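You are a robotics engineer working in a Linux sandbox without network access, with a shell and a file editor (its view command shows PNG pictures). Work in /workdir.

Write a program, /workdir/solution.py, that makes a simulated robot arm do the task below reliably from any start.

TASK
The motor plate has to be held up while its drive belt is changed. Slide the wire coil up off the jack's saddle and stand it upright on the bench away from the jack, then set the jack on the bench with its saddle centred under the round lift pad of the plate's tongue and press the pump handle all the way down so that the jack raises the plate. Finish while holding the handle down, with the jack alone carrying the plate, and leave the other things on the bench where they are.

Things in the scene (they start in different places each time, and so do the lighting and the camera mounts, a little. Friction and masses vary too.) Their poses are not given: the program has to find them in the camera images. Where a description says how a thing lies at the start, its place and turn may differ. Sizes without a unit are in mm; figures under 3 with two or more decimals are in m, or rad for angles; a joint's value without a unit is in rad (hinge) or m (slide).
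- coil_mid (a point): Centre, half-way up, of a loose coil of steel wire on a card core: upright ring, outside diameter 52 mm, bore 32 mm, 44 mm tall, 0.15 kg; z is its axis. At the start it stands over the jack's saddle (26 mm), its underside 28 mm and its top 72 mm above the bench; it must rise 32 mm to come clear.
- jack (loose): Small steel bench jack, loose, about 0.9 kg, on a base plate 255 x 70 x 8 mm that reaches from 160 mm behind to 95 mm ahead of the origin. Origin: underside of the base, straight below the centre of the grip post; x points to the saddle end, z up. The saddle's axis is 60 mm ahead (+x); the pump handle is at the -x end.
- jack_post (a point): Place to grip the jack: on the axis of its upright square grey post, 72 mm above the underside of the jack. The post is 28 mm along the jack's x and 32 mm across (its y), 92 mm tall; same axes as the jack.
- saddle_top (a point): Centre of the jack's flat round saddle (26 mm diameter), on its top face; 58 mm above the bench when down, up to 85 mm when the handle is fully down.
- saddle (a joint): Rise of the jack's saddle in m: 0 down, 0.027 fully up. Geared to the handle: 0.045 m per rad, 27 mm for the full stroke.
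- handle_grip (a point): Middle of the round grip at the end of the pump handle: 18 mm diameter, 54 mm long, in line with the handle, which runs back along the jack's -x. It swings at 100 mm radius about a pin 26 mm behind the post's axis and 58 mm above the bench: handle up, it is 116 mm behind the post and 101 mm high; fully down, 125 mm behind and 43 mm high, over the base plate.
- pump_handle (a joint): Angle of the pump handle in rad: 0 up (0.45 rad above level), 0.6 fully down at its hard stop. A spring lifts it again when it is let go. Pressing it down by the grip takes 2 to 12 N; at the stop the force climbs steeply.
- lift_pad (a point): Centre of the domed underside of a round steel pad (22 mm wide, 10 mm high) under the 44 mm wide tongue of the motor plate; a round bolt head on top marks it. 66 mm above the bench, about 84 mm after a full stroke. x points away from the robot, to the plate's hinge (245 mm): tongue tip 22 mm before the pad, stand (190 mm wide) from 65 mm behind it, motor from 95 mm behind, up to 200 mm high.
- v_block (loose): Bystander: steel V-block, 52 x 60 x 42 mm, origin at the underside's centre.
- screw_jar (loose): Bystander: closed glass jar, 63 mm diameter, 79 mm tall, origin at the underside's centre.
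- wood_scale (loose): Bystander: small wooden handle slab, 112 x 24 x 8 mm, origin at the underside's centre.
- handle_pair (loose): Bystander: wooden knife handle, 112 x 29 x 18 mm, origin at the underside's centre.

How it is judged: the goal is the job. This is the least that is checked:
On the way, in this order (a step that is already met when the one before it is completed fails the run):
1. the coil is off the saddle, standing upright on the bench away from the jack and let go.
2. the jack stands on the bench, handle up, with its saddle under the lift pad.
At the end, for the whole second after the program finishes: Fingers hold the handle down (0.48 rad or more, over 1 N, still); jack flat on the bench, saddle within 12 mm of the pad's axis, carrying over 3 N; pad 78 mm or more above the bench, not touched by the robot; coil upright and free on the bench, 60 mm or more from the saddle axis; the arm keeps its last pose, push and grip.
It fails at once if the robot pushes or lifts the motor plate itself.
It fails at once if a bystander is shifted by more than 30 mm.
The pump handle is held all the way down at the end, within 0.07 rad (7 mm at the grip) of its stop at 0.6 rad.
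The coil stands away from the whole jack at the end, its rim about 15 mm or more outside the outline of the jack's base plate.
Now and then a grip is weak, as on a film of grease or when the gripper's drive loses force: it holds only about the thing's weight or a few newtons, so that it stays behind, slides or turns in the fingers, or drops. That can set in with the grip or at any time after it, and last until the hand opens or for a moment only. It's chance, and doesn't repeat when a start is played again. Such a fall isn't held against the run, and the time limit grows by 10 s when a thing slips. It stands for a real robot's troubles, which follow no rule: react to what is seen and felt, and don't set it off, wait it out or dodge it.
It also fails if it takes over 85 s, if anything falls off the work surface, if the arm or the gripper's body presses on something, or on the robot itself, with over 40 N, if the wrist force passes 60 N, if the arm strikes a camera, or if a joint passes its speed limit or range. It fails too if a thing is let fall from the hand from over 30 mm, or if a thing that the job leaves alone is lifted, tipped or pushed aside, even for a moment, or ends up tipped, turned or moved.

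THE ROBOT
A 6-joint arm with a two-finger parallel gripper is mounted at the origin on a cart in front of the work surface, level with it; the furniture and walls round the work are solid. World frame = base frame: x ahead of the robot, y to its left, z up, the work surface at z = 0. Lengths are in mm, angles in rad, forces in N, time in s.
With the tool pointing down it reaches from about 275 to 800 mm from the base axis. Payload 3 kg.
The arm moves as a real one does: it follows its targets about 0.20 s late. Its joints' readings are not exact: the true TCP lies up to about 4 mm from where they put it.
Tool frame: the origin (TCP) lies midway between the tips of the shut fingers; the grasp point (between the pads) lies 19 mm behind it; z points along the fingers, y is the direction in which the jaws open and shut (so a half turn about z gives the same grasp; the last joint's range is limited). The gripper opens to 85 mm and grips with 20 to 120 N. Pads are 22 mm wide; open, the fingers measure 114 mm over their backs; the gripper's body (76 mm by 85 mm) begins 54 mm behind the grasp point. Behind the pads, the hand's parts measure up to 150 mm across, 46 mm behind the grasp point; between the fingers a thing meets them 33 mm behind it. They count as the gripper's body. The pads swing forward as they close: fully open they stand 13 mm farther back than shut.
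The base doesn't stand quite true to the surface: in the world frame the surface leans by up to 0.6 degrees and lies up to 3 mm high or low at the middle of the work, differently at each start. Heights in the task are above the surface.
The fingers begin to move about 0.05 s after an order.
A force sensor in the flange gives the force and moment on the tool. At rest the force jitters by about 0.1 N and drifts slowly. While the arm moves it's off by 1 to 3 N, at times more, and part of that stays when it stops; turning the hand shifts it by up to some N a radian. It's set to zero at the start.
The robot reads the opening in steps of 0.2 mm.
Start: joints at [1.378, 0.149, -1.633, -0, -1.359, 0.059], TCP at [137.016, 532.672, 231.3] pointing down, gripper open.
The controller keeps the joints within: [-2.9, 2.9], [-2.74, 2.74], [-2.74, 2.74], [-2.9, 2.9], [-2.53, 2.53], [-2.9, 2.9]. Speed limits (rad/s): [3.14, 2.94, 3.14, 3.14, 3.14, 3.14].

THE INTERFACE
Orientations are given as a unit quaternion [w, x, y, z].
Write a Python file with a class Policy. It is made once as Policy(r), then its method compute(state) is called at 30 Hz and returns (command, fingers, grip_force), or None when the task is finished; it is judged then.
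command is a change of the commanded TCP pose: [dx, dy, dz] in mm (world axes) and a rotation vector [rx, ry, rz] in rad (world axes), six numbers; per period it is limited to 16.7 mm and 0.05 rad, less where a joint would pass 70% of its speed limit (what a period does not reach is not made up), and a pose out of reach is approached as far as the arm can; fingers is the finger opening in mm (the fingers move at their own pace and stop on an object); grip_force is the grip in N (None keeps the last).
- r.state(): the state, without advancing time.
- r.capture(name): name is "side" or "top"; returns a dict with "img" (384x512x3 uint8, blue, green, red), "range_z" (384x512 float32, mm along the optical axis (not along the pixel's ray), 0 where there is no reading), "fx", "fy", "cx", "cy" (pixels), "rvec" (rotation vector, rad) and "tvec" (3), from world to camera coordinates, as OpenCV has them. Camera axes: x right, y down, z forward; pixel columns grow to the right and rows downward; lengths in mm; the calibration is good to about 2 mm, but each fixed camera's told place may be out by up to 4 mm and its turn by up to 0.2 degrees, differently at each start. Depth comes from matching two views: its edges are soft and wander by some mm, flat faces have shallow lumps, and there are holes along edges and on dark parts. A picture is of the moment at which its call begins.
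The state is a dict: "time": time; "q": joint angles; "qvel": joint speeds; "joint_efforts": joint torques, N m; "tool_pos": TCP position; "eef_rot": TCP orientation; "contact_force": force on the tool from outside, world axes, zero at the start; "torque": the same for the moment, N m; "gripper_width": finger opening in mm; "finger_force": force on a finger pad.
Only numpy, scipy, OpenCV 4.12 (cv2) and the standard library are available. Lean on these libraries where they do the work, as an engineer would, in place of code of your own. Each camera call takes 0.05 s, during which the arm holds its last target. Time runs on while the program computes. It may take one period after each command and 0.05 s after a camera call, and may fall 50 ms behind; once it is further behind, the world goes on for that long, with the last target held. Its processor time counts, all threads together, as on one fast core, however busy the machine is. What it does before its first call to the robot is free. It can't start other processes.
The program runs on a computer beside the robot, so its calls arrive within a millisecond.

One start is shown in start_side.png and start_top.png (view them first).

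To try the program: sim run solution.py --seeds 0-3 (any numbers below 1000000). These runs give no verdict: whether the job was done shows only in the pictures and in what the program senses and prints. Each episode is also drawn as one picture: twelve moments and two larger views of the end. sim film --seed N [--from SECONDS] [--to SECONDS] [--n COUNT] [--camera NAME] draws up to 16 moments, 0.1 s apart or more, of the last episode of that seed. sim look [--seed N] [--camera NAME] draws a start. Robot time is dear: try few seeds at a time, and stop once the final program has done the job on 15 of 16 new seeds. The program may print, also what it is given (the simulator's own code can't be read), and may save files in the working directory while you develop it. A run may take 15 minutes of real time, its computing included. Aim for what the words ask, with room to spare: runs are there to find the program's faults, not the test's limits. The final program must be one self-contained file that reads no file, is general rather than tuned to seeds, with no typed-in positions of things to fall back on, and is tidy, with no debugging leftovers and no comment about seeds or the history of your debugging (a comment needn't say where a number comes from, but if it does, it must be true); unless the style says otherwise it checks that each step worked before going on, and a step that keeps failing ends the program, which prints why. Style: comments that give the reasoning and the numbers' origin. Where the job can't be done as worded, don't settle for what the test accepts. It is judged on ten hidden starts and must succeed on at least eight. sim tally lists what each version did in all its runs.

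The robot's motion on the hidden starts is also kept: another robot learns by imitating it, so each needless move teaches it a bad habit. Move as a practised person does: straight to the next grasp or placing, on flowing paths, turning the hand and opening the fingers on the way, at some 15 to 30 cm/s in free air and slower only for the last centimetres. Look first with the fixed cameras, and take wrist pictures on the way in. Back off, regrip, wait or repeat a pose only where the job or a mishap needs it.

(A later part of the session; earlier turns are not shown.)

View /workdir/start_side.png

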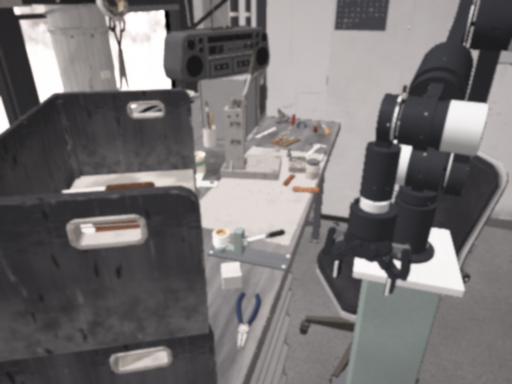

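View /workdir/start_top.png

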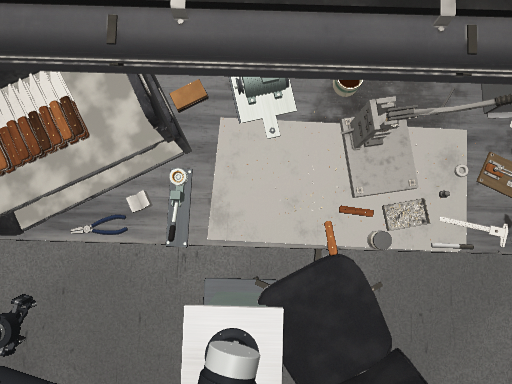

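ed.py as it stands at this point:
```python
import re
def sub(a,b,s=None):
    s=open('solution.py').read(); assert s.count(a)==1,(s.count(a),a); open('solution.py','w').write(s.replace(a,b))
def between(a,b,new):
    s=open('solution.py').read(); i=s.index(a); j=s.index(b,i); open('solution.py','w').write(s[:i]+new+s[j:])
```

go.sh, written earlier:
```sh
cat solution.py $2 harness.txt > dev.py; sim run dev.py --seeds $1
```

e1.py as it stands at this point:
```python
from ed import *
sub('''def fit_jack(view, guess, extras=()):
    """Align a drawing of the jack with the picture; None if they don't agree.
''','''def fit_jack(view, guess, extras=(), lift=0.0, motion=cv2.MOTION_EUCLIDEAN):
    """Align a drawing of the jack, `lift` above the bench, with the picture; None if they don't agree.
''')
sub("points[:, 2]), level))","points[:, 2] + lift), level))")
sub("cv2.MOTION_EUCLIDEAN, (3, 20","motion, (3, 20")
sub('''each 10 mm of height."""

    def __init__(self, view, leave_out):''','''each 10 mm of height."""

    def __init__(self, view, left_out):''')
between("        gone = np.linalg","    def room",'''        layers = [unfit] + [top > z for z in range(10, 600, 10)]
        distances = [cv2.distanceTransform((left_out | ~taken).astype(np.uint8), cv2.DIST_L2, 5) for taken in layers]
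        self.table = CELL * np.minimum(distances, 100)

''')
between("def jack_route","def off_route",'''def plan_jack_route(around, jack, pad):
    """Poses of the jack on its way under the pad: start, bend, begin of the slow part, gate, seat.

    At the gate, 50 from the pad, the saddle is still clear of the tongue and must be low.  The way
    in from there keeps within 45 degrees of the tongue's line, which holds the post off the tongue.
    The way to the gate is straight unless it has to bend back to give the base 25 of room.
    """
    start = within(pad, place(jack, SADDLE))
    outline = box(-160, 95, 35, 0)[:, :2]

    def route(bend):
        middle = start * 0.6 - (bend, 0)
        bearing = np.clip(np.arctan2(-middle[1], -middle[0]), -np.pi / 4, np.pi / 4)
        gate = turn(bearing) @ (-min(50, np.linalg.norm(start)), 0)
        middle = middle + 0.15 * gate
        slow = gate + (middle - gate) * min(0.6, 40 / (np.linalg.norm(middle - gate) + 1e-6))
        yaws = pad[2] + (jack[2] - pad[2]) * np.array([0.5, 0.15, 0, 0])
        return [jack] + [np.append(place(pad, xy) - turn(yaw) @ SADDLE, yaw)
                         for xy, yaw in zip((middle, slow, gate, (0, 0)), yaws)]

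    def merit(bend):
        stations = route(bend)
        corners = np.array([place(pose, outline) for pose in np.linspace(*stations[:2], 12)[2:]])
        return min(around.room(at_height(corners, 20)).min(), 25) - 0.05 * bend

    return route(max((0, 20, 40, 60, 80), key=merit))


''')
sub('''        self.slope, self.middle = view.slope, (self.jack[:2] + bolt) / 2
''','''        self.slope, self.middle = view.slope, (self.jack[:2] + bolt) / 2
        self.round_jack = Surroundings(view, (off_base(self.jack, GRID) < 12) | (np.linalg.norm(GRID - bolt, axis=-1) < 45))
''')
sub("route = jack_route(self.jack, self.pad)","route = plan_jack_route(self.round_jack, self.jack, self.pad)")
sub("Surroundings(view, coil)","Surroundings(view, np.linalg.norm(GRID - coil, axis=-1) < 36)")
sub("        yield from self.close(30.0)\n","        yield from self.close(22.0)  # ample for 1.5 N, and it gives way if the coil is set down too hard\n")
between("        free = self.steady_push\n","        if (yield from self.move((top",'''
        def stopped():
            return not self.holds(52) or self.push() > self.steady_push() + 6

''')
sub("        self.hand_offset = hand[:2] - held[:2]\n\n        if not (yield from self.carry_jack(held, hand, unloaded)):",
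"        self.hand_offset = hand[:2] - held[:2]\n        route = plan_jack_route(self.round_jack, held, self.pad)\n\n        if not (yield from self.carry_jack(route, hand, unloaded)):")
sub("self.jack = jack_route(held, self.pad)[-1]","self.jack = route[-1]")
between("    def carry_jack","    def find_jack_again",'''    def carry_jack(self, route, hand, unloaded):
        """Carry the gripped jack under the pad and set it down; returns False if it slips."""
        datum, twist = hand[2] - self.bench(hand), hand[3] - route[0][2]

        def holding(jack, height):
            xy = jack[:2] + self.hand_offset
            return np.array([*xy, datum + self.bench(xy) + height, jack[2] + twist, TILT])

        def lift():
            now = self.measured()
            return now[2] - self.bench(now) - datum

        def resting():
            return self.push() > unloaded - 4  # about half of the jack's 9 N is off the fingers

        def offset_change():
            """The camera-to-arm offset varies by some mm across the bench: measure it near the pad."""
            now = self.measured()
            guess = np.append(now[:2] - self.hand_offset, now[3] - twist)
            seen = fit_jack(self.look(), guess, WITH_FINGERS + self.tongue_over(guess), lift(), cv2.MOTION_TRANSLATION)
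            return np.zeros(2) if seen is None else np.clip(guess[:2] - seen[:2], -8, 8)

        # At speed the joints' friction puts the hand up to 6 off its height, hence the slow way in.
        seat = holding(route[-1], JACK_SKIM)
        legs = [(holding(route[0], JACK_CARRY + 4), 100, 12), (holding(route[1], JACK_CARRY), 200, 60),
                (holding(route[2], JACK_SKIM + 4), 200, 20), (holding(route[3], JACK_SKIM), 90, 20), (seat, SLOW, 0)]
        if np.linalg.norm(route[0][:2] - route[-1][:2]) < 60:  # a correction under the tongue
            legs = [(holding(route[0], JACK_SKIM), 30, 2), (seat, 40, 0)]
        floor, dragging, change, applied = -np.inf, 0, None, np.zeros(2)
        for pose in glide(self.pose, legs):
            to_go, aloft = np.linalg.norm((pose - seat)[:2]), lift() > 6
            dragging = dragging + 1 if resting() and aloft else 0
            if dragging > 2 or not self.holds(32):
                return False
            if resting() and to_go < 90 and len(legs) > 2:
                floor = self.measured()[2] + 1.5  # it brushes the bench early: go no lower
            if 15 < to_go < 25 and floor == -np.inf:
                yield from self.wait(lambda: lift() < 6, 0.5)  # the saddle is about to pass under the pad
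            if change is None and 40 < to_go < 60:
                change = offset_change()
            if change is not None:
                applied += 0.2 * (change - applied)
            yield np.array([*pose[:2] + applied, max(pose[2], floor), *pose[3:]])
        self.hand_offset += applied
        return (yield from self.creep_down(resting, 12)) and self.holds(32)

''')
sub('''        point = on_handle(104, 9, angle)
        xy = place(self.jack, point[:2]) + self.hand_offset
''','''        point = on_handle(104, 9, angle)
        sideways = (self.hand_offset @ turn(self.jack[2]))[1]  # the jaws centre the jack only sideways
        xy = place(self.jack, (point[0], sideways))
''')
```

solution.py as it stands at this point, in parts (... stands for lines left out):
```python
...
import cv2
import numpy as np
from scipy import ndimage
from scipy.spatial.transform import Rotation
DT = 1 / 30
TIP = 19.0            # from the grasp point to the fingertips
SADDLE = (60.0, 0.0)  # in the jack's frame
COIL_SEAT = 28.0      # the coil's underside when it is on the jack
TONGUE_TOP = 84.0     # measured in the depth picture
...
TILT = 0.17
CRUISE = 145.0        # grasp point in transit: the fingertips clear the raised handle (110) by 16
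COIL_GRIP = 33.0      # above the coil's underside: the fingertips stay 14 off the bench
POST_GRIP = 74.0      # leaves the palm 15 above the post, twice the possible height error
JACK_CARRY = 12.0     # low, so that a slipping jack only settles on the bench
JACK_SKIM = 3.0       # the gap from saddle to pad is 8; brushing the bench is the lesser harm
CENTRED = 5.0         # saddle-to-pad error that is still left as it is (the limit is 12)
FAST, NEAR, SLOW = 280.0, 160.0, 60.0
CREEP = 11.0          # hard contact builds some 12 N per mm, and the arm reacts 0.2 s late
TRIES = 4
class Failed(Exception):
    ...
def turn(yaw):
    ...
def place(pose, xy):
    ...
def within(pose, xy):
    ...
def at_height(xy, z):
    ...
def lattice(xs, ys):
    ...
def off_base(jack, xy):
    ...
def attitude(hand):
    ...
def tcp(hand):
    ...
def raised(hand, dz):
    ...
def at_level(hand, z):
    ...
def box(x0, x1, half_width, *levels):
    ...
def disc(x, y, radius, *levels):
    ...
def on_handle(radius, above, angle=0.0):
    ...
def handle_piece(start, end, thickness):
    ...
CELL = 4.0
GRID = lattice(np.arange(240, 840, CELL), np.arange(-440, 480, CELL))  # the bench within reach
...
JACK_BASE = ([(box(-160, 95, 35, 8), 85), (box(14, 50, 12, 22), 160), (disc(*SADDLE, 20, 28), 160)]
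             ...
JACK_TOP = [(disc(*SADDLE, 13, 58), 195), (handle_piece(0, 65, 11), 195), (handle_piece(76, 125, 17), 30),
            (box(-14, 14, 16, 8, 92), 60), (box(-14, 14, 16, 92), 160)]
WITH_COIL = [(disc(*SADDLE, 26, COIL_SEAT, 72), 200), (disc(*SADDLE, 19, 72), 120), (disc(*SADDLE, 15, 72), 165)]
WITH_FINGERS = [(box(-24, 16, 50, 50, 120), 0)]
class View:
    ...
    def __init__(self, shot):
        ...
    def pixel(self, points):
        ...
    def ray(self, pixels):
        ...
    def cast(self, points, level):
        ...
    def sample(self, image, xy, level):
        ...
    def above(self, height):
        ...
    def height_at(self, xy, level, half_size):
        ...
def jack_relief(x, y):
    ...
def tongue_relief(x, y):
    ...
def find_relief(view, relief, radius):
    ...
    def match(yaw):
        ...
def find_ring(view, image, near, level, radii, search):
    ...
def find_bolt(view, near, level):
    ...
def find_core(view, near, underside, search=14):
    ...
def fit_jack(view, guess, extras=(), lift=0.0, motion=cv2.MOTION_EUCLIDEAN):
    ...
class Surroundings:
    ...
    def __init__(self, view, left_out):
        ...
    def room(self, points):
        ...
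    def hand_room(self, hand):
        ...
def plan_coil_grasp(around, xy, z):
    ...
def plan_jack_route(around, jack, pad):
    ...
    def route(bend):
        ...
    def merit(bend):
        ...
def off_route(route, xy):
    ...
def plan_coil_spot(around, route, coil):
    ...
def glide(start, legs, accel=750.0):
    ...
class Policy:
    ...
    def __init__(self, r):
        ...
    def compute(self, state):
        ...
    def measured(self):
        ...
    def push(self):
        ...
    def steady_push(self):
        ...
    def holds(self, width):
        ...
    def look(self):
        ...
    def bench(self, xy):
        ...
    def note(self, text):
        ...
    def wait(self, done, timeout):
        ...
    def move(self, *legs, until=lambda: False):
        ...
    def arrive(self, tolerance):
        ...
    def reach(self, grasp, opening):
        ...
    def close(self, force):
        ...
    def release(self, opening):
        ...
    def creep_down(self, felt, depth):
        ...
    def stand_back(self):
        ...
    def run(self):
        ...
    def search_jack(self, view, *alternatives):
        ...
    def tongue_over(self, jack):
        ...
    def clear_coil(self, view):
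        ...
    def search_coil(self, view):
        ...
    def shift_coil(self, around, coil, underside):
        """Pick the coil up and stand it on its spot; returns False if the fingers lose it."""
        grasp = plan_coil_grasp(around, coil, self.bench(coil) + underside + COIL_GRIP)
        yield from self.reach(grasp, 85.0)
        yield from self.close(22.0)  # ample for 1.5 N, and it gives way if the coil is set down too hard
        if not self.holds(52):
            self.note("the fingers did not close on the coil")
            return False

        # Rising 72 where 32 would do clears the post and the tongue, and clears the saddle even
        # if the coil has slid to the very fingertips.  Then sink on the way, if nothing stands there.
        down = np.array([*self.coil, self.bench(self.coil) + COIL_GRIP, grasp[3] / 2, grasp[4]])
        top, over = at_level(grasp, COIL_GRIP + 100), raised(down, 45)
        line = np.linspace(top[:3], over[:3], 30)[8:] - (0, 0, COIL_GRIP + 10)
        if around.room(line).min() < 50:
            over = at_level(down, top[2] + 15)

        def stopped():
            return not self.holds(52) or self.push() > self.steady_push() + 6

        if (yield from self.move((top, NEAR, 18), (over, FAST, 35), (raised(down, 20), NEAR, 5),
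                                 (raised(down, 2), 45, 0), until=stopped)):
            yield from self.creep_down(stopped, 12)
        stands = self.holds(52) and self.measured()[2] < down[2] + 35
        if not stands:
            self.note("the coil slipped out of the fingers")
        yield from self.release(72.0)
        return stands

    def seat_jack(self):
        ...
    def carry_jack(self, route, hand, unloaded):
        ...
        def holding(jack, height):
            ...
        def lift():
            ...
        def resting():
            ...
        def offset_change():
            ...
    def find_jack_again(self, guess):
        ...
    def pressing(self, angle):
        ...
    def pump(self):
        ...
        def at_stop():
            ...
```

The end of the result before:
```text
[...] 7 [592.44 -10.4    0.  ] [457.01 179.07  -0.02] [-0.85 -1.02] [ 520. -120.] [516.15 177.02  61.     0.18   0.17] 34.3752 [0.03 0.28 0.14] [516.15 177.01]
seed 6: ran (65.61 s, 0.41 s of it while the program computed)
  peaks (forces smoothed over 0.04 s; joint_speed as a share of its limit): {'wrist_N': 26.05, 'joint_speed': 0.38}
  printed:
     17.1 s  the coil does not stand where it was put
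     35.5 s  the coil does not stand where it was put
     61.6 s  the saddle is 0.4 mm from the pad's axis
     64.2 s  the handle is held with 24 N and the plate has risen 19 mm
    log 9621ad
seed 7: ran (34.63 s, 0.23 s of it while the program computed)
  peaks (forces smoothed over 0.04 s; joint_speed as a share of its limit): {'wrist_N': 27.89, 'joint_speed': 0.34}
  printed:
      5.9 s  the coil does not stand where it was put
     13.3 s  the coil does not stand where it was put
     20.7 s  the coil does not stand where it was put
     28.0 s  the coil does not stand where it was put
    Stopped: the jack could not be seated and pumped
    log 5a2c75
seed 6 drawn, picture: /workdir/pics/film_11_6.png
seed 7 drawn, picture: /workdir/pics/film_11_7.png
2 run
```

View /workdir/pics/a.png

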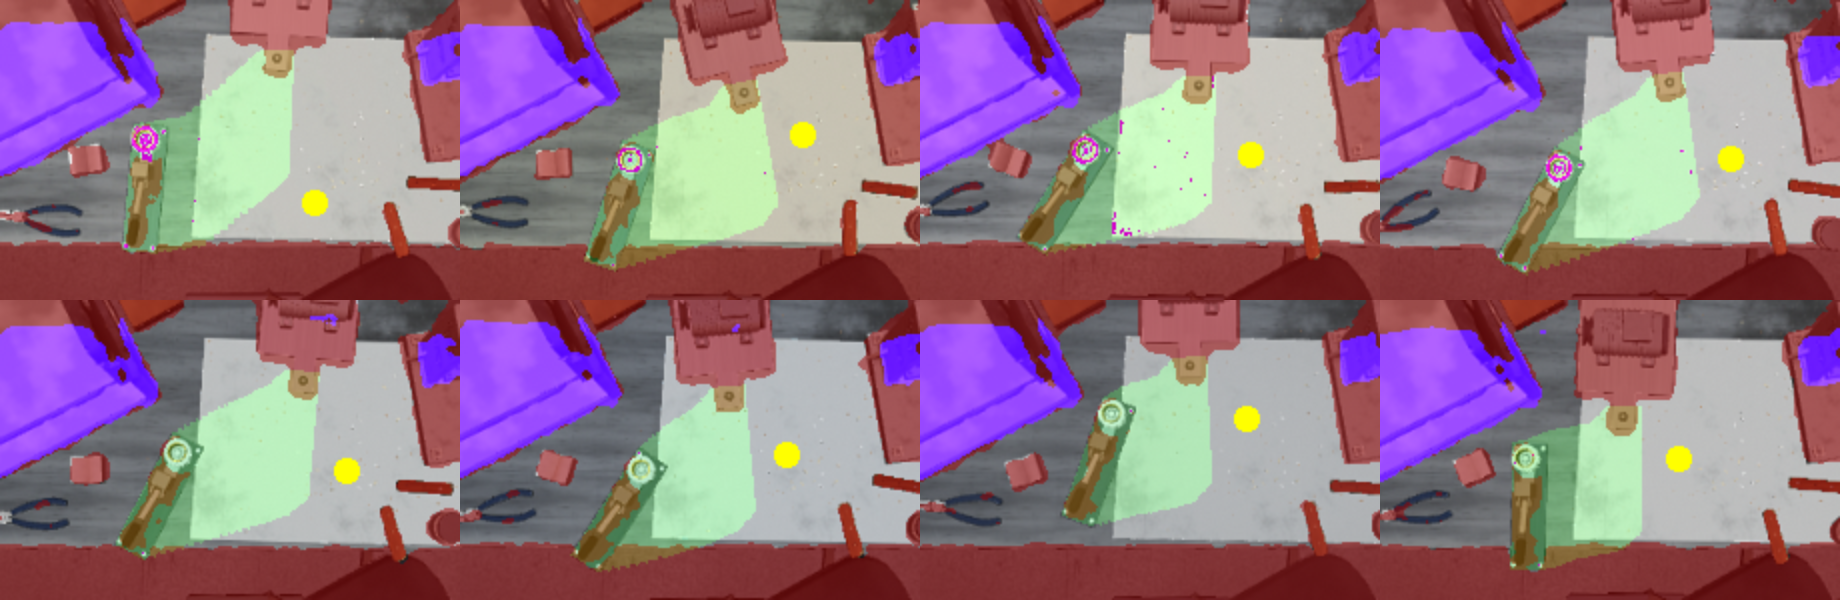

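```bash
cd /workdir; cat > e1.py <<'E'
from ed import *
sub('''            return not self.holds(52) or self.push() > self.steady_push() + 6
''','''            landing = np.linalg.norm((self.pose - down)[:2]) < 10 and self.pose[2] < down[2] + 35
            return not self.holds(52) or (landing and self.push() > self.steady_push() + 6)
''')
sub("stands = self.holds(52) and self.measured()[2] < down[2] + 35","stands = self.holds(52)")
E
python3 e1.py; sh go.sh 6-7; python3 pl.py 5a2c75
```

View /workdir/pics/a.png

View /workdir/pics/b.png

```text
seed 6: ran (18.03 s, 0.13 s of it while the program computed)
  peaks (forces smoothed over 0.04 s; joint_speed as a share of its limit): {'wrist_N': 25.86, 'joint_speed': 0.34}
  printed:
     14.0 s  the saddle is 0.3 mm from the pad's axis
     16.6 s  the handle is held with 25 N and the plate has risen 20 mm
    log 9621ad
seed 7: ran (17.71 s, 0.14 s of it while the program computed)
  peaks (forces smoothed over 0.04 s; joint_speed as a share of its limit): {'wrist_N': 28.53, 'joint_speed': 0.26}
  printed:
     13.8 s  the saddle is 3.7 mm from the pad's axis
     16.3 s  the handle is held with 28 N and the plate has risen 17 mm
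    log 5a2c75
seed 6 drawn, picture: /workdir/pics/film_13_6.png
seed 7 drawn, picture: /workdir/pics/film_13_7.png
2 run
```

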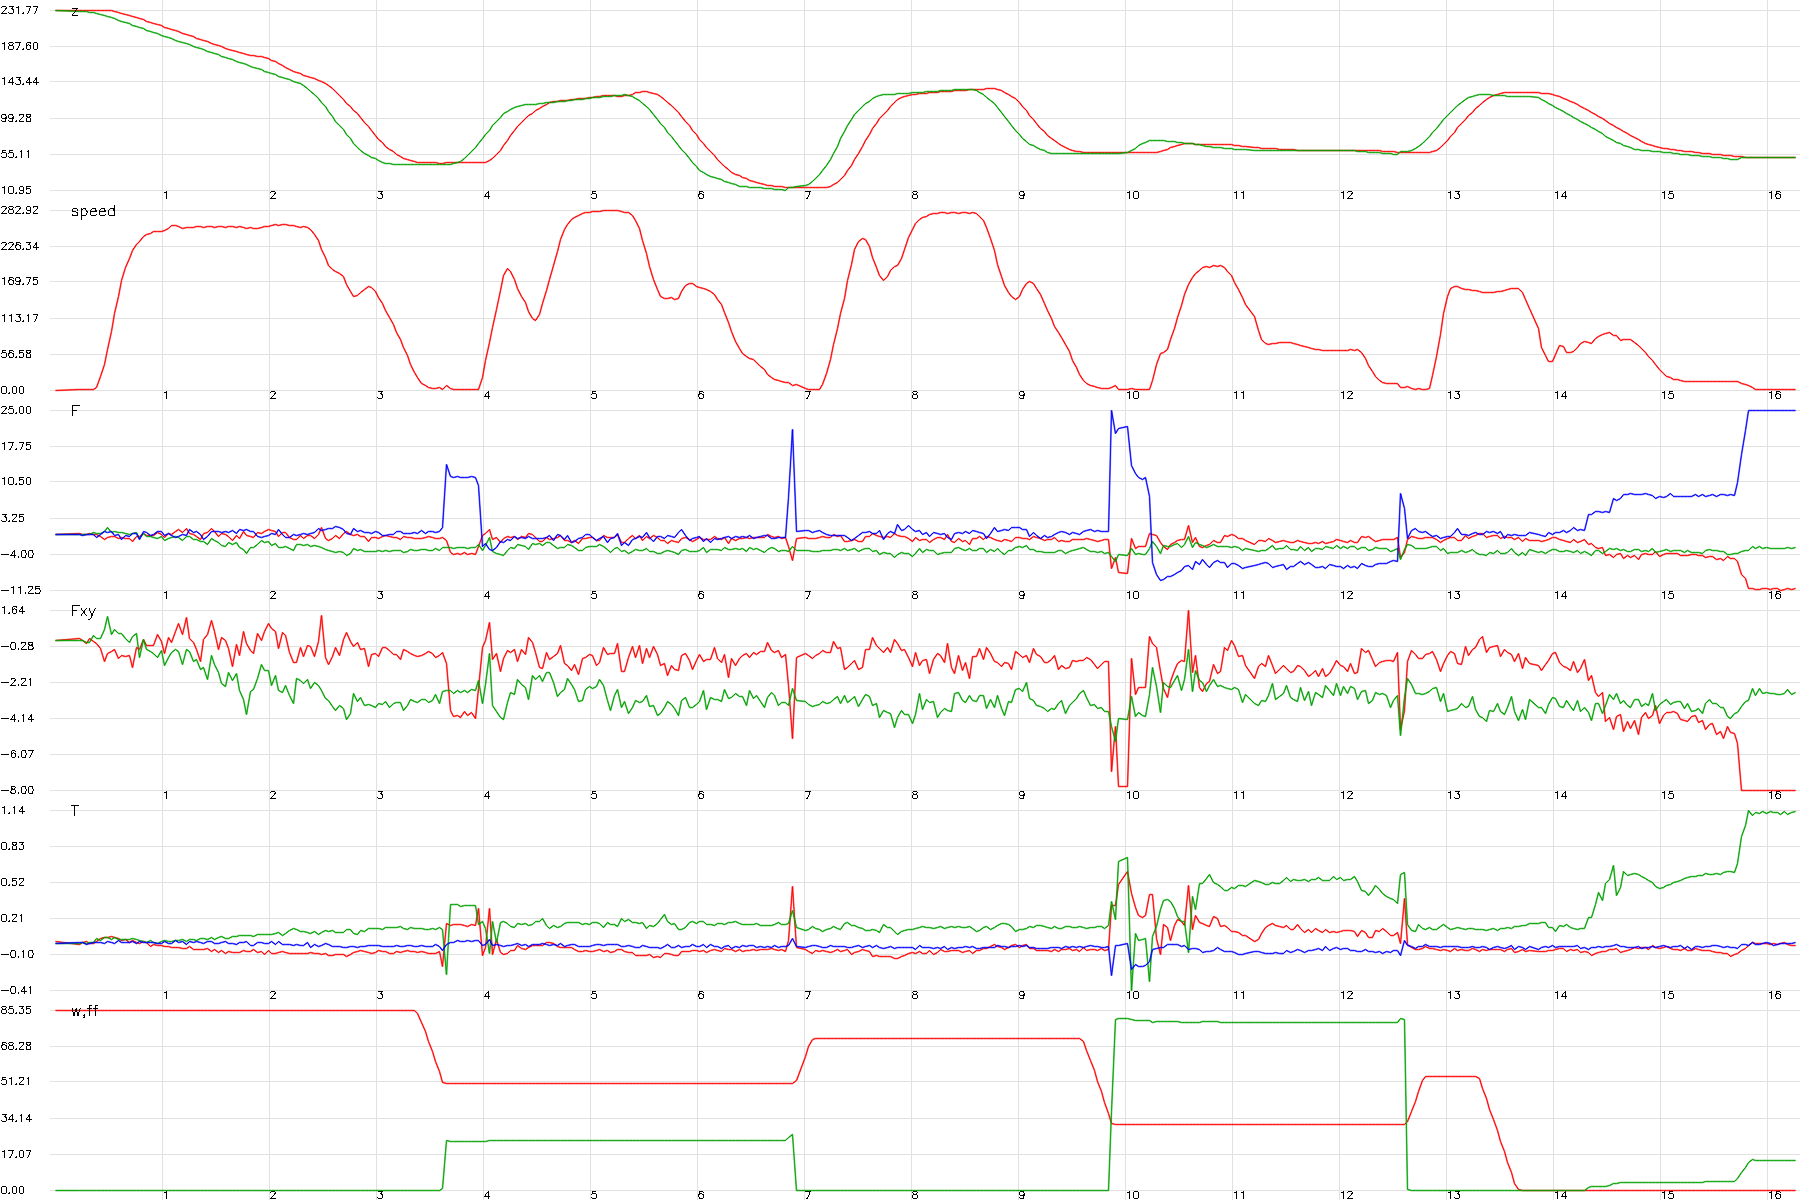

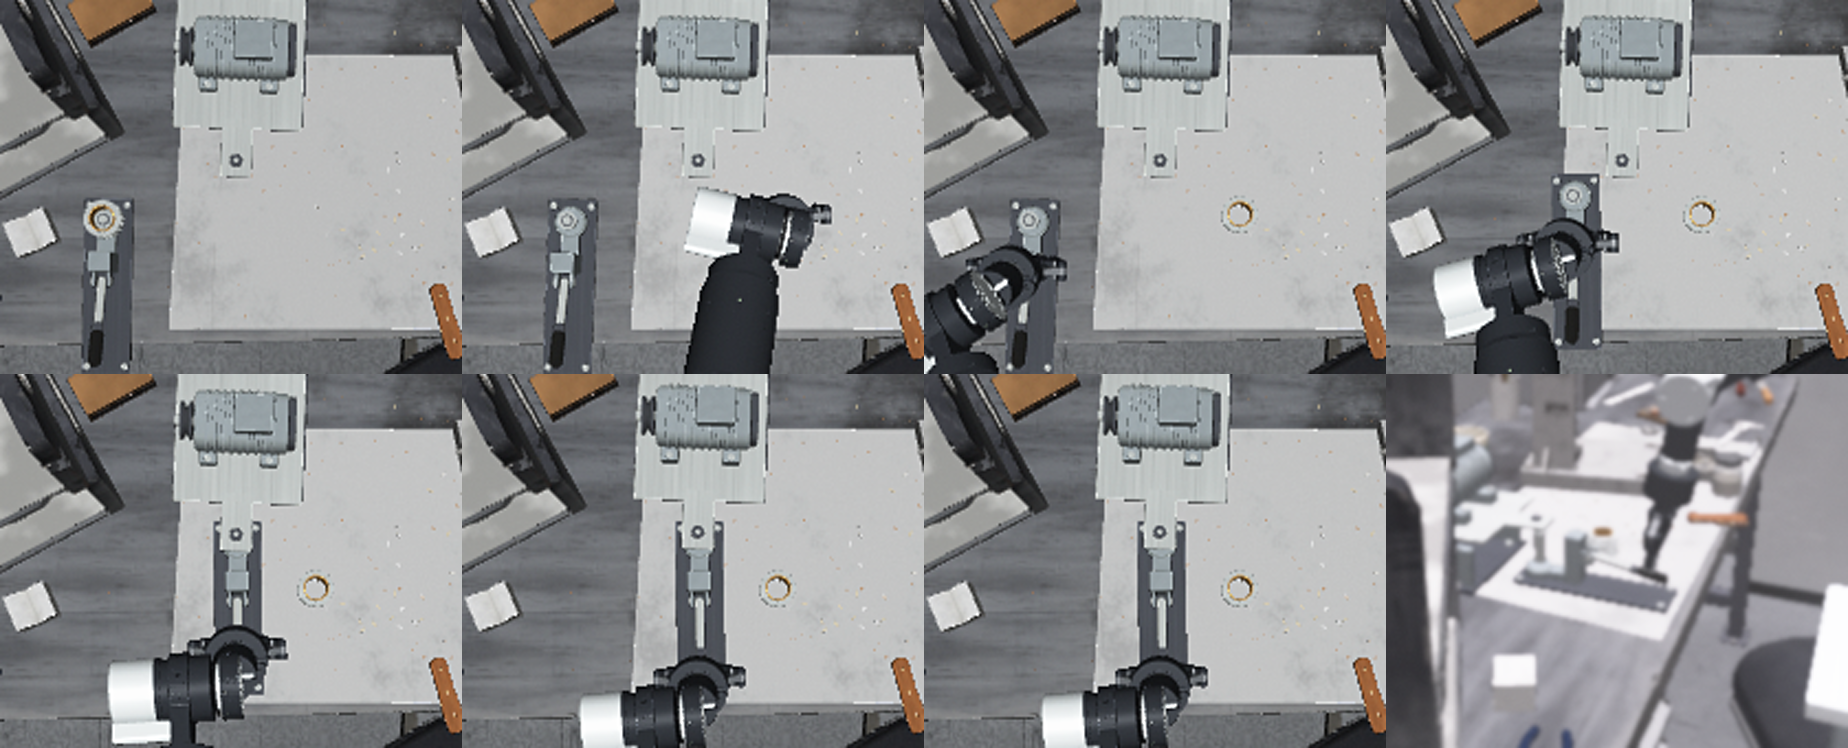

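```bash
cd /workdir; cat > pr.py <<'E'
import sys,pickle,numpy as np
from scipy.spatial.transform import Rotation as Ro
np.set_printoptions(suppress=True,precision=2,linewidth=200)
L,S=pickle.load(open(f'logs/{sys.argv[1]}.pkl','rb'))
k=int(sys.argv[4]) if len(sys.argv)>4 else 1
for s,o,p in L[::k]:
    if float(sys.argv[2])<s['time']<float(sys.argv[3]):
        g=s['tool_pos']-Ro.from_quat(s['eef_rot'],scalar_first=True).apply([0,0,19])
        print(f"{s['time']:.2f}",p[:3].round(1),g.round(1),s['contact_force'].round(1),s['torque'],round(s['gripper_width'],1),round(s['finger_force'],1))
E
python3 pr.py 5a2c75 9.7 10.8; python3 pr.py 5a2c75 10.8 12.8 3; echo; python3 pr.py 9621ad 9.7 12.9 4;echo;python3 pr.py 9621ad 15.8 17 2; sim film --seed 7 --from 10 --to 12.5 --n 6 --camera side; sim tally
```

```text
9.71 [455.1 177.4  74. ] [455.3 177.6  75.4] [-1.3 -3.4  0.6] [-0.06  0.13 -0.03] 56.5 0.0
9.74 [455.1 177.4  74. ] [455.4 177.7  75.3] [-1.5 -3.6  0.7] [-0.07  0.14 -0.03] 51.5 0.0
9.78 [455.1 177.4  74. ] [455.4 177.7  75.2] [-1.3 -3.6  0.6] [-0.05  0.14 -0.05] 46.5 0.0
9.81 [455.1 177.4  74. ] [455.4 177.7  75.1] [-1.1 -3.8  0.5] [-0.07  0.12 -0.04] 41.5 0.0
9.84 [455.1 177.4  74. ] [455.3 177.8  75.1] [-1.1 -3.8  0.6] [-0.06  0.14 -0.04] 36.3 0.0
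9.88 [455.1 177.4  74. ] [455.4 177.9  75.1] [-7.  -4.6 25.1] [ 0.32  0.35 -0.29] 31.6 37.3
9.91 [455.1 177.4  74. ] [455.6 177.9  75.2] [-4.6 -5.4 20.4] [ 0.32  0.19 -0.02] 31.1 81.0
9.94 [455.2 177.4  74.5] [455.6 177.9  75.2] [-7.8 -4.2 21.4] [ 0.5   0.7  -0.02] 31.1 81.2
10.03 [455.2 177.5  75.7] [455.6 177.9  75.2] [-7.8 -4.2 21.7] [ 0.61  0.73 -0.  ] 31.1 81.3
10.06 [455.3 177.5  77.8] [455.7 177.9  75.2] [-0.9 -3.  13.8] [ 0.42 -0.41 -0.23] 31.1 80.8
10.09 [455.3 177.6  80.7] [455.6 177.9  75.2] [-2.9 -4.1 12.3] [ 0.3   0.08 -0.19] 31.1 80.6
10.12 [455.6 177.1  84. ] [455.6 177.9  75.2] [-2.5 -3.9 11.3] [ 0.23  0.02 -0.21] 31.1 80.6
10.16 [456.1 176.1  86.6] [455.7 177.9  75.2] [-2.5 -4.  11. ] [ 0.22  0.03 -0.21] 31.1 80.6
10.19 [456.7 174.5  88.5] [455.6 177.9  75.2] [-2.5 -4.1 11.4] [ 0.23  0.04 -0.19] 31.1 80.6
10.22 [457.6 172.4  89.8] [455.6 177.9  75.2] [ 0.2 -2.9  7.5] [ 0.41 -0.34 -0.16] 31.1 80.6
10.26 [458.7 169.5  90.5] [455.2 177.7  75.3] [-0.2 -1.5 -5.7] [ 0.41  0.05 -0.06] 31.1 79.4
10.29 [460.  165.7  90.5] [454.2 177.   75.7] [-0.4 -2.4 -8.2] [ 0.04  0.14 -0.05] 31.1 79.7
10.32 [461.7 161.1  90.2] [452.9 176.1  76.6] [-1.6 -3.8 -9.4] [-0.1   0.28 -0.05] 31.1 79.7
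10.36 [463.6 155.8  89.9] [451.9 175.1  78. ] [-2.6 -2.2 -9.2] [ 0.16  0.36 -0.04] 31.1 79.7
10.39 [465.7 149.8  89.5] [451.8 173.7  79.6] [-3.  -2.4 -8.5] [ 0.13  0.37 -0.02] 31.1 79.7
10.43 [467.9 143.5  89.1] [452.5 171.8  81.2] [-2.2 -2.5 -8.4] [ 0.02  0.35 -0.02] 31.1 79.7
10.46 [470.  137.2  88.7] [454.  169.5  82.9] [-1.6 -2.1 -8.1] [ 0.14  0.29 -0.01] 31.1 79.7
10.49 [472.1 130.9  88.2] [456.  166.7  84.5] [-1.2 -1.9 -7.6] [ 0.2   0.22 -0.02] 31.1 79.7
10.53 [474.2 124.6  87.8] [458.1 162.9  85.6] [-1.1 -2.7 -7.2] [ 0.18  0.18 -0.03] 31.1 79.6
10.56 [476.2 118.3  87.3] [460.1 158.3  86.2] [-1.1 -2.1 -6.6] [ 0.14  0.18 -0.02] 31.1 79.6
10.59 [478.2 111.9  86.8] [461.9 153.1  86.4] [ 1.6 -0.5 -6.3] [ 0.49 -0.08 -0.06] 31.1 79.6
10.62 [480.  105.6  86.3] [463.6 147.4  86.2] [-1.7 -2.7 -7.2] [ 0.11  0.4  -0.05] 31.1 79.6
10.66 [481.8  99.2  85.7] [465.2 141.6  86.1] [-0.8 -1.6 -5.5] [ 0.23  0.29 -0.05] 31.1 79.7
10.69 [483.5  92.8  85.1] [466.8 135.5  85.8] [-2.5 -2.1 -6.1] [ 0.17  0.5  -0.06] 31.1 79.7
10.72 [485.   86.3  84.4] [468.4 129.3  85.7] [-2.7 -2.2 -5.1] [ 0.16  0.51 -0.08] 31.1 79.7
10.76 [486.3  79.8  83.6] [470.1 123.1  85.5] [-2.3 -2.7 -6. ] [ 0.14  0.55 -0.08] 31.1 79.7
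10.79 [487.5  73.8  82.9] [472.1 116.9  85.5] [-2.2 -2.4 -6.6] [ 0.14  0.59 -0.07] 31.1 79.7
10.89 [490.3  58.9  81.2] [478.7  98.6  86. ] [-1.6 -2.4 -5.7] [ 0.13  0.48 -0.06] 31.1 79.6
10.99 [492.5  47.9  80. ] [483.4  80.6  85.1] [-0.  -2.6 -6. ] [ 0.1   0.47 -0.08] 31.1 79.5
11.09 [494.4  39.2  79.1] [486.3  65.1  83.2] [-0.8 -3.3 -6.9] [ 0.06  0.49 -0.1 ] 31.1 79.5
11.24 [496.   32.   78.5] [489.7  48.3  81.3] [-1.4 -3.5 -6.1] [ 0.03  0.52 -0.08] 31.1 79.5
11.34 [498.8  25.5  78. ] [492.3  41.4  80.5] [-0.8 -2.9 -5.9] [ 0.15  0.5  -0.09] 31.1 79.5
11.44 [502.4  19.8  77.8] [494.9  34.5  79.7] [-1.5 -3.  -6.3] [ 0.14  0.51 -0.09] 31.1 79.5
11.54 [506.4  14.9  77.7] [497.9  27.7  79. ] [-1.7 -3.  -6.5] [ 0.11  0.53 -0.08] 31.1 79.5
11.64 [510.5  10.6  77.7] [501.6  21.6  78.5] [-1.4 -2.5 -5.6] [ 0.12  0.54 -0.07] 31.1 79.5
11.74 [514.7   6.4  77.7] [505.7  16.3  78.3] [-1.8 -3.5 -6.1] [ 0.09  0.54 -0.06] 31.1 79.6
11.84 [518.9   2.1  77.7] [510.   11.7  78.3] [-1.5 -3.  -6.6] [ 0.09  0.53 -0.07] 31.1 79.5
11.94 [523.2  -2.1  77.7] [514.5   7.5  78.3] [-1.4 -2.9 -6.3] [ 0.1   0.56 -0.05] 31.1 79.5
12.04 [527.4  -6.3  77.7] [519.1   3.3  78.4] [-1.4 -2.5 -6.9] [ 0.1   0.53 -0.05] 31.1 79.5
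12.14 [529.7  -8.6  77.7] [523.7  -0.9  78.5] [-1.8 -2.6 -6.4] [ 0.1   0.56 -0.06] 31.1 79.5
12.24 [529.7  -8.6  76.6] [527.7  -4.9  78.5] [-0.6 -2.7 -6.3] [ 0.08  0.44 -0.06] 31.1 79.5
12.34 [529.7  -8.6  75.5] [529.4  -7.3  78. ] [-1.4 -2.7 -6. ] [ 0.1   0.49 -0.08] 31.1 79.5
12.44 [529.7  -8.6  74.4] [529.6  -8.1  77.2] [-1.1 -2.9 -5.8] [ 0.09  0.39 -0.08] 31.1 79.5
12.54 [529.7  -8.6  73.3] [529.3  -8.3  76.2] [-0.6 -3.  -5.6] [ 0.09  0.34 -0.07] 31.1 79.5
12.64 [529.5  -8.6  77.2] [529.5  -8.4  76. ] [-1.1 -2.  -0.8] [-0.02  0.16 -0.02] 32.5 0.0
12.74 [527.4  -8.6  82.9] [529.5  -8.4  75.9] [-0.9 -2.8  0.5] [-0.06  0.15 -0.03] 46.8 0.0

9.83 [543.9 107.2  74.4] [544.1 107.5  75.4] [ 2.4 -6.7  1.1] [-0.2   0.06  0.22] 36.3 0.0
10.02 [543.9 107.2  76.1] [544.4 107.5  75.6] [-0.1 -3.8 14.3] [-0.15  0.29  0.21] 31.1 83.1
10.15 [544.9 106.   87.1] [544.4 107.5  75.6] [-0.3 -3.8 14.2] [-0.14  0.29  0.23] 31.1 83.1
10.28 [548.7  97.   90.9] [543.2 107.   75.8] [ 1.8 -5.8 -8.4] [-0.04  0.16  0.19] 31.1 80.2
10.42 [556.4  78.   89.7] [540.8 103.6  80.2] [ 0.3 -5.4 -7.7] [-0.03  0.3   0.21] 31.1 80.1
10.55 [564.6  56.8  88.2] [546.5  92.2  84. ] [ 2.6 -4.6 -7.5] [0.01 0.08 0.19] 31.1 80.1
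10.68 [572.   35.9  86.2] [553.8  73.5  86.8] [ 1.9 -6.3 -8.6] [-0.14  0.12  0.17] 31.1 80.1
10.82 [577.7  16.   83.6] [562.4  53.4  86.6] [ 3.2 -5.8 -7.7] [-0.16  0.01  0.18] 31.1 80.1
10.95 [582.5  -0.5  81.5] [568.9  33.1  84.1] [ 1.9 -5.5 -7.7] [-0.19  0.07  0.16] 31.1 80.1
11.08 [586.5 -12.4  80.3] [574.3  14.6  81.7] [ 2.6 -5.6 -7.5] [-0.23  0.07  0.17] 31.1 80.1
11.27 [590.7 -22.2  79.3] [580.5  -4.7  79.4] [ 2.8 -5.8 -7.9] [-0.25  0.04  0.16] 31.1 80.1
11.40 [596.  -30.5  78.7] [584.3 -13.5  78.7] [ 2.  -4.3 -7.8] [-0.15  0.14  0.15] 31.1 80.1
11.53 [601.7 -37.5  78.4] [591.  -22.6  79.1] [ 2.9 -4.6 -7.2] [-0.17  0.06  0.15] 31.1 80.1
11.67 [607.6 -43.4  78.3] [598.3 -31.7  79.1] [ 3.3 -5.1 -7.3] [-0.24  0.1   0.15] 31.1 80.1
11.80 [613.5 -48.8  78.2] [605.3 -39.1  79. ] [ 3.3 -4.9 -7.4] [-0.19 -0.01  0.14] 31.1 80.1
11.93 [619.4 -54.2  78.2] [610.3 -45.1  78.8] [ 2.9 -4.9 -7.6] [-0.18  0.1   0.16] 31.1 80.1
12.07 [625.3 -59.6  78.2] [616.1 -50.5  78.8] [ 1.9 -4.9 -7.5] [-0.19  0.11  0.15] 31.1 80.1
12.20 [629.4 -63.3  78.2] [621.8 -55.9  78.7] [ 2.4 -4.6 -7.5] [-0.18  0.11  0.15] 31.1 80.1
12.33 [629.4 -63.3  76.7] [627.1 -60.7  78.6] [ 3.1 -5.1 -7.3] [-0.24  0.04  0.14] 31.1 80.1
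12.47 [629.4 -63.3  75.2] [628.9 -62.7  77.7] [ 3.  -4.5 -7.3] [-0.21  0.05  0.15] 31.1 80.1
12.60 [629.4 -63.3  73.8] [628.6 -62.9  76.4] [ 3.1 -5.  -7.5] [-0.19  0.07  0.16] 31.1 80.1
12.73 [629.4 -63.3  72.3] [628.2 -62.8  75.1] [ 2.6 -4.9 -7.8] [-0.17  0.07  0.16] 31.1 80.1
12.87 [629.2 -63.3  75.7] [629.  -62.9  74.5] [ 1.8 -4.2 -0.6] [-0.16  0.1   0.15] 32.5 0.0

15.85 [506.9 -69.4  70.9] [505.9 -69.2  74.3] [-2.5 -4.5  9. ] [-0.13  0.91  0.18] 0.0 4.4
15.92 [506.9 -69.4  70. ] [505.9 -69.2  73.4] [-2.9 -4.5  9.1] [-0.15  0.94  0.18] 0.0 4.4
15.98 [507.  -69.4  69.2] [505.9 -69.2  72.5] [-3.  -4.5  8.9] [-0.13  0.97  0.2 ] 0.0 4.4
16.05 [507.1 -69.4  68.3] [506.  -69.2  71.6] [-4.1 -4.4 11.1] [-0.12  1.01  0.17] 0.0 5.5
16.12 [507.1 -69.4  70.5] [506.2 -69.3  71.1] [-6.2 -4.2 21.3] [-0.06  1.07  0.19] 0.0 10.5
16.18 [507.1 -69.4  70.6] [506.5 -69.3  70.8] [-6.6 -4.5 25.7] [-0.08  1.05  0.19] 0.0 12.8
16.25 [507.1 -69.4  70.6] [506.5 -69.3  70.8] [-6.8 -4.4 25.7] [-0.12  1.06  0.19] 0.0 12.7
16.32 [507.1 -69.4  70.7] [506.5 -69.3  70.8] [-6.6 -4.3 25.5] [-0.1   1.07  0.19] 0.0 12.7
16.38 [507.1 -69.4  70.7] [506.5 -69.3  70.8] [-6.7 -4.4 25.6] [-0.12  1.08  0.18] 0.0 12.7
16.45 [507.1 -69.4  70.8] [506.5 -69.3  70.8] [-6.7 -4.6 25.7] [-0.09  1.08  0.2 ] 0.0 12.7
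16.52 [507.1 -69.4  70.8] [506.5 -69.3  70.8] [-6.7 -4.5 25.6] [-0.1   1.07  0.19] 0.0 12.7
16.58 [507.1 -69.4  70.9] [506.5 -69.3  70.8] [-6.9 -4.4 25.6] [-0.11  1.07  0.19] 0.0 12.7
picture: /workdir/pics/part_0_7.png
version 1, cap.py: 8 runs, on seeds 0-7; peak wrist force 0 N, highest fall 0 mm, largest shift of a thing to be left alone 0 mm
version 2, dev.py: 1 runs, on seeds 0; peak wrist force 43 N, highest fall 0 mm, largest shift of a thing to be left alone 0 mm
version 3, dev.py: 2 runs, on seeds 6-7; peak wrist force 28 N, highest fall 0 mm, largest shift of a thing to be left alone 0 mm
version 4, dev.py: 2 runs, on seeds 6-7; peak wrist force 28 N, highest fall 0 mm, largest shift of a thing to be left alone 0 mm
The program as it stands hasn't run.
```

```bash
cd /workdir; cat > e1.py <<'E'
from ed import *
sub("over = at_level(down, top[2] + 15)","over = at_level(down, top[2] + 5)")
E
python3 e1.py; sh go.sh 100-105
```

```text
seed 100: ran (17.69 s, 0.12 s of it while the program computed)
  peaks (forces smoothed over 0.04 s; joint_speed as a share of its limit): {'wrist_N': 27.57, 'joint_speed': 0.32}
  printed:
     13.5 s  the saddle is 2.2 mm from the pad's axis
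     16.2 s  the handle is held with 27 N and the plate has risen 21 mm
    log 3cf1a8
seed 101: ran (19.9 s, 0.17 s of it while the program computed)
  peaks (forces smoothed over 0.04 s; joint_speed as a share of its limit): {'wrist_N': 28.57, 'joint_speed': 0.3}
  printed:
     15.6 s  the saddle is 3.4 mm from the pad's axis
     18.4 s  the handle is held with 27 N and the plate has risen 20 mm
    log 973f35
seed 102: ran (18.57 s, 0.1 s of it while the program computed)
  peaks (forces smoothed over 0.04 s; joint_speed as a share of its limit): {'wrist_N': 31.43, 'joint_speed': 0.29}
  printed:
     14.4 s  the saddle is 1.1 mm from the pad's axis
     17.1 s  the handle is held with 30 N and the plate has risen 21 mm
    log 63bc49
seed 103: ran (19.47 s, 0.17 s of it while the program computed)
  peaks (forces smoothed over 0.04 s; joint_speed as a share of its limit): {'wrist_N': 28.13, 'joint_speed': 0.26}
  printed:
     15.2 s  the saddle is 2.9 mm from the pad's axis
     18.0 s  the handle is held with 26 N and the plate has risen 18 mm
    log 158177
seed 104: ran (18.18 s, 0.15 s of it while the program computed)
  peaks (forces smoothed over 0.04 s; joint_speed as a share of its limit): {'wrist_N': 27.57, 'joint_speed': 0.3}
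  printed:
     14.0 s  the saddle is 0.1 mm from the pad's axis
     16.7 s  the handle is held with 26 N and the plate has risen 19 mm
    log c92ef4
seed 105: ran (18.15 s, 0.15 s of it while the program computed)
  peaks (forces smoothed over 0.04 s; joint_speed as a share of its limit): {'wrist_N': 29.08, 'joint_speed': 0.32}
  printed:
     14.2 s  the saddle is 0.3 mm from the pad's axis
     16.7 s  the handle is held with 27 N and the plate has risen 18 mm
    log 552c1a
seed 100 drawn, picture: /workdir/pics/film_19_100.png
seed 101 drawn, picture: /workdir/pics/film_19_101.png
seed 102 drawn, picture: /workdir/pics/film_19_102.png
seed 103 drawn, picture: /workdir/pics/film_19_103.png
seed 104 drawn, picture: /workdir/pics/film_19_104.png
seed 105 drawn, picture: /workdir/pics/film_19_105.png
6 run
```

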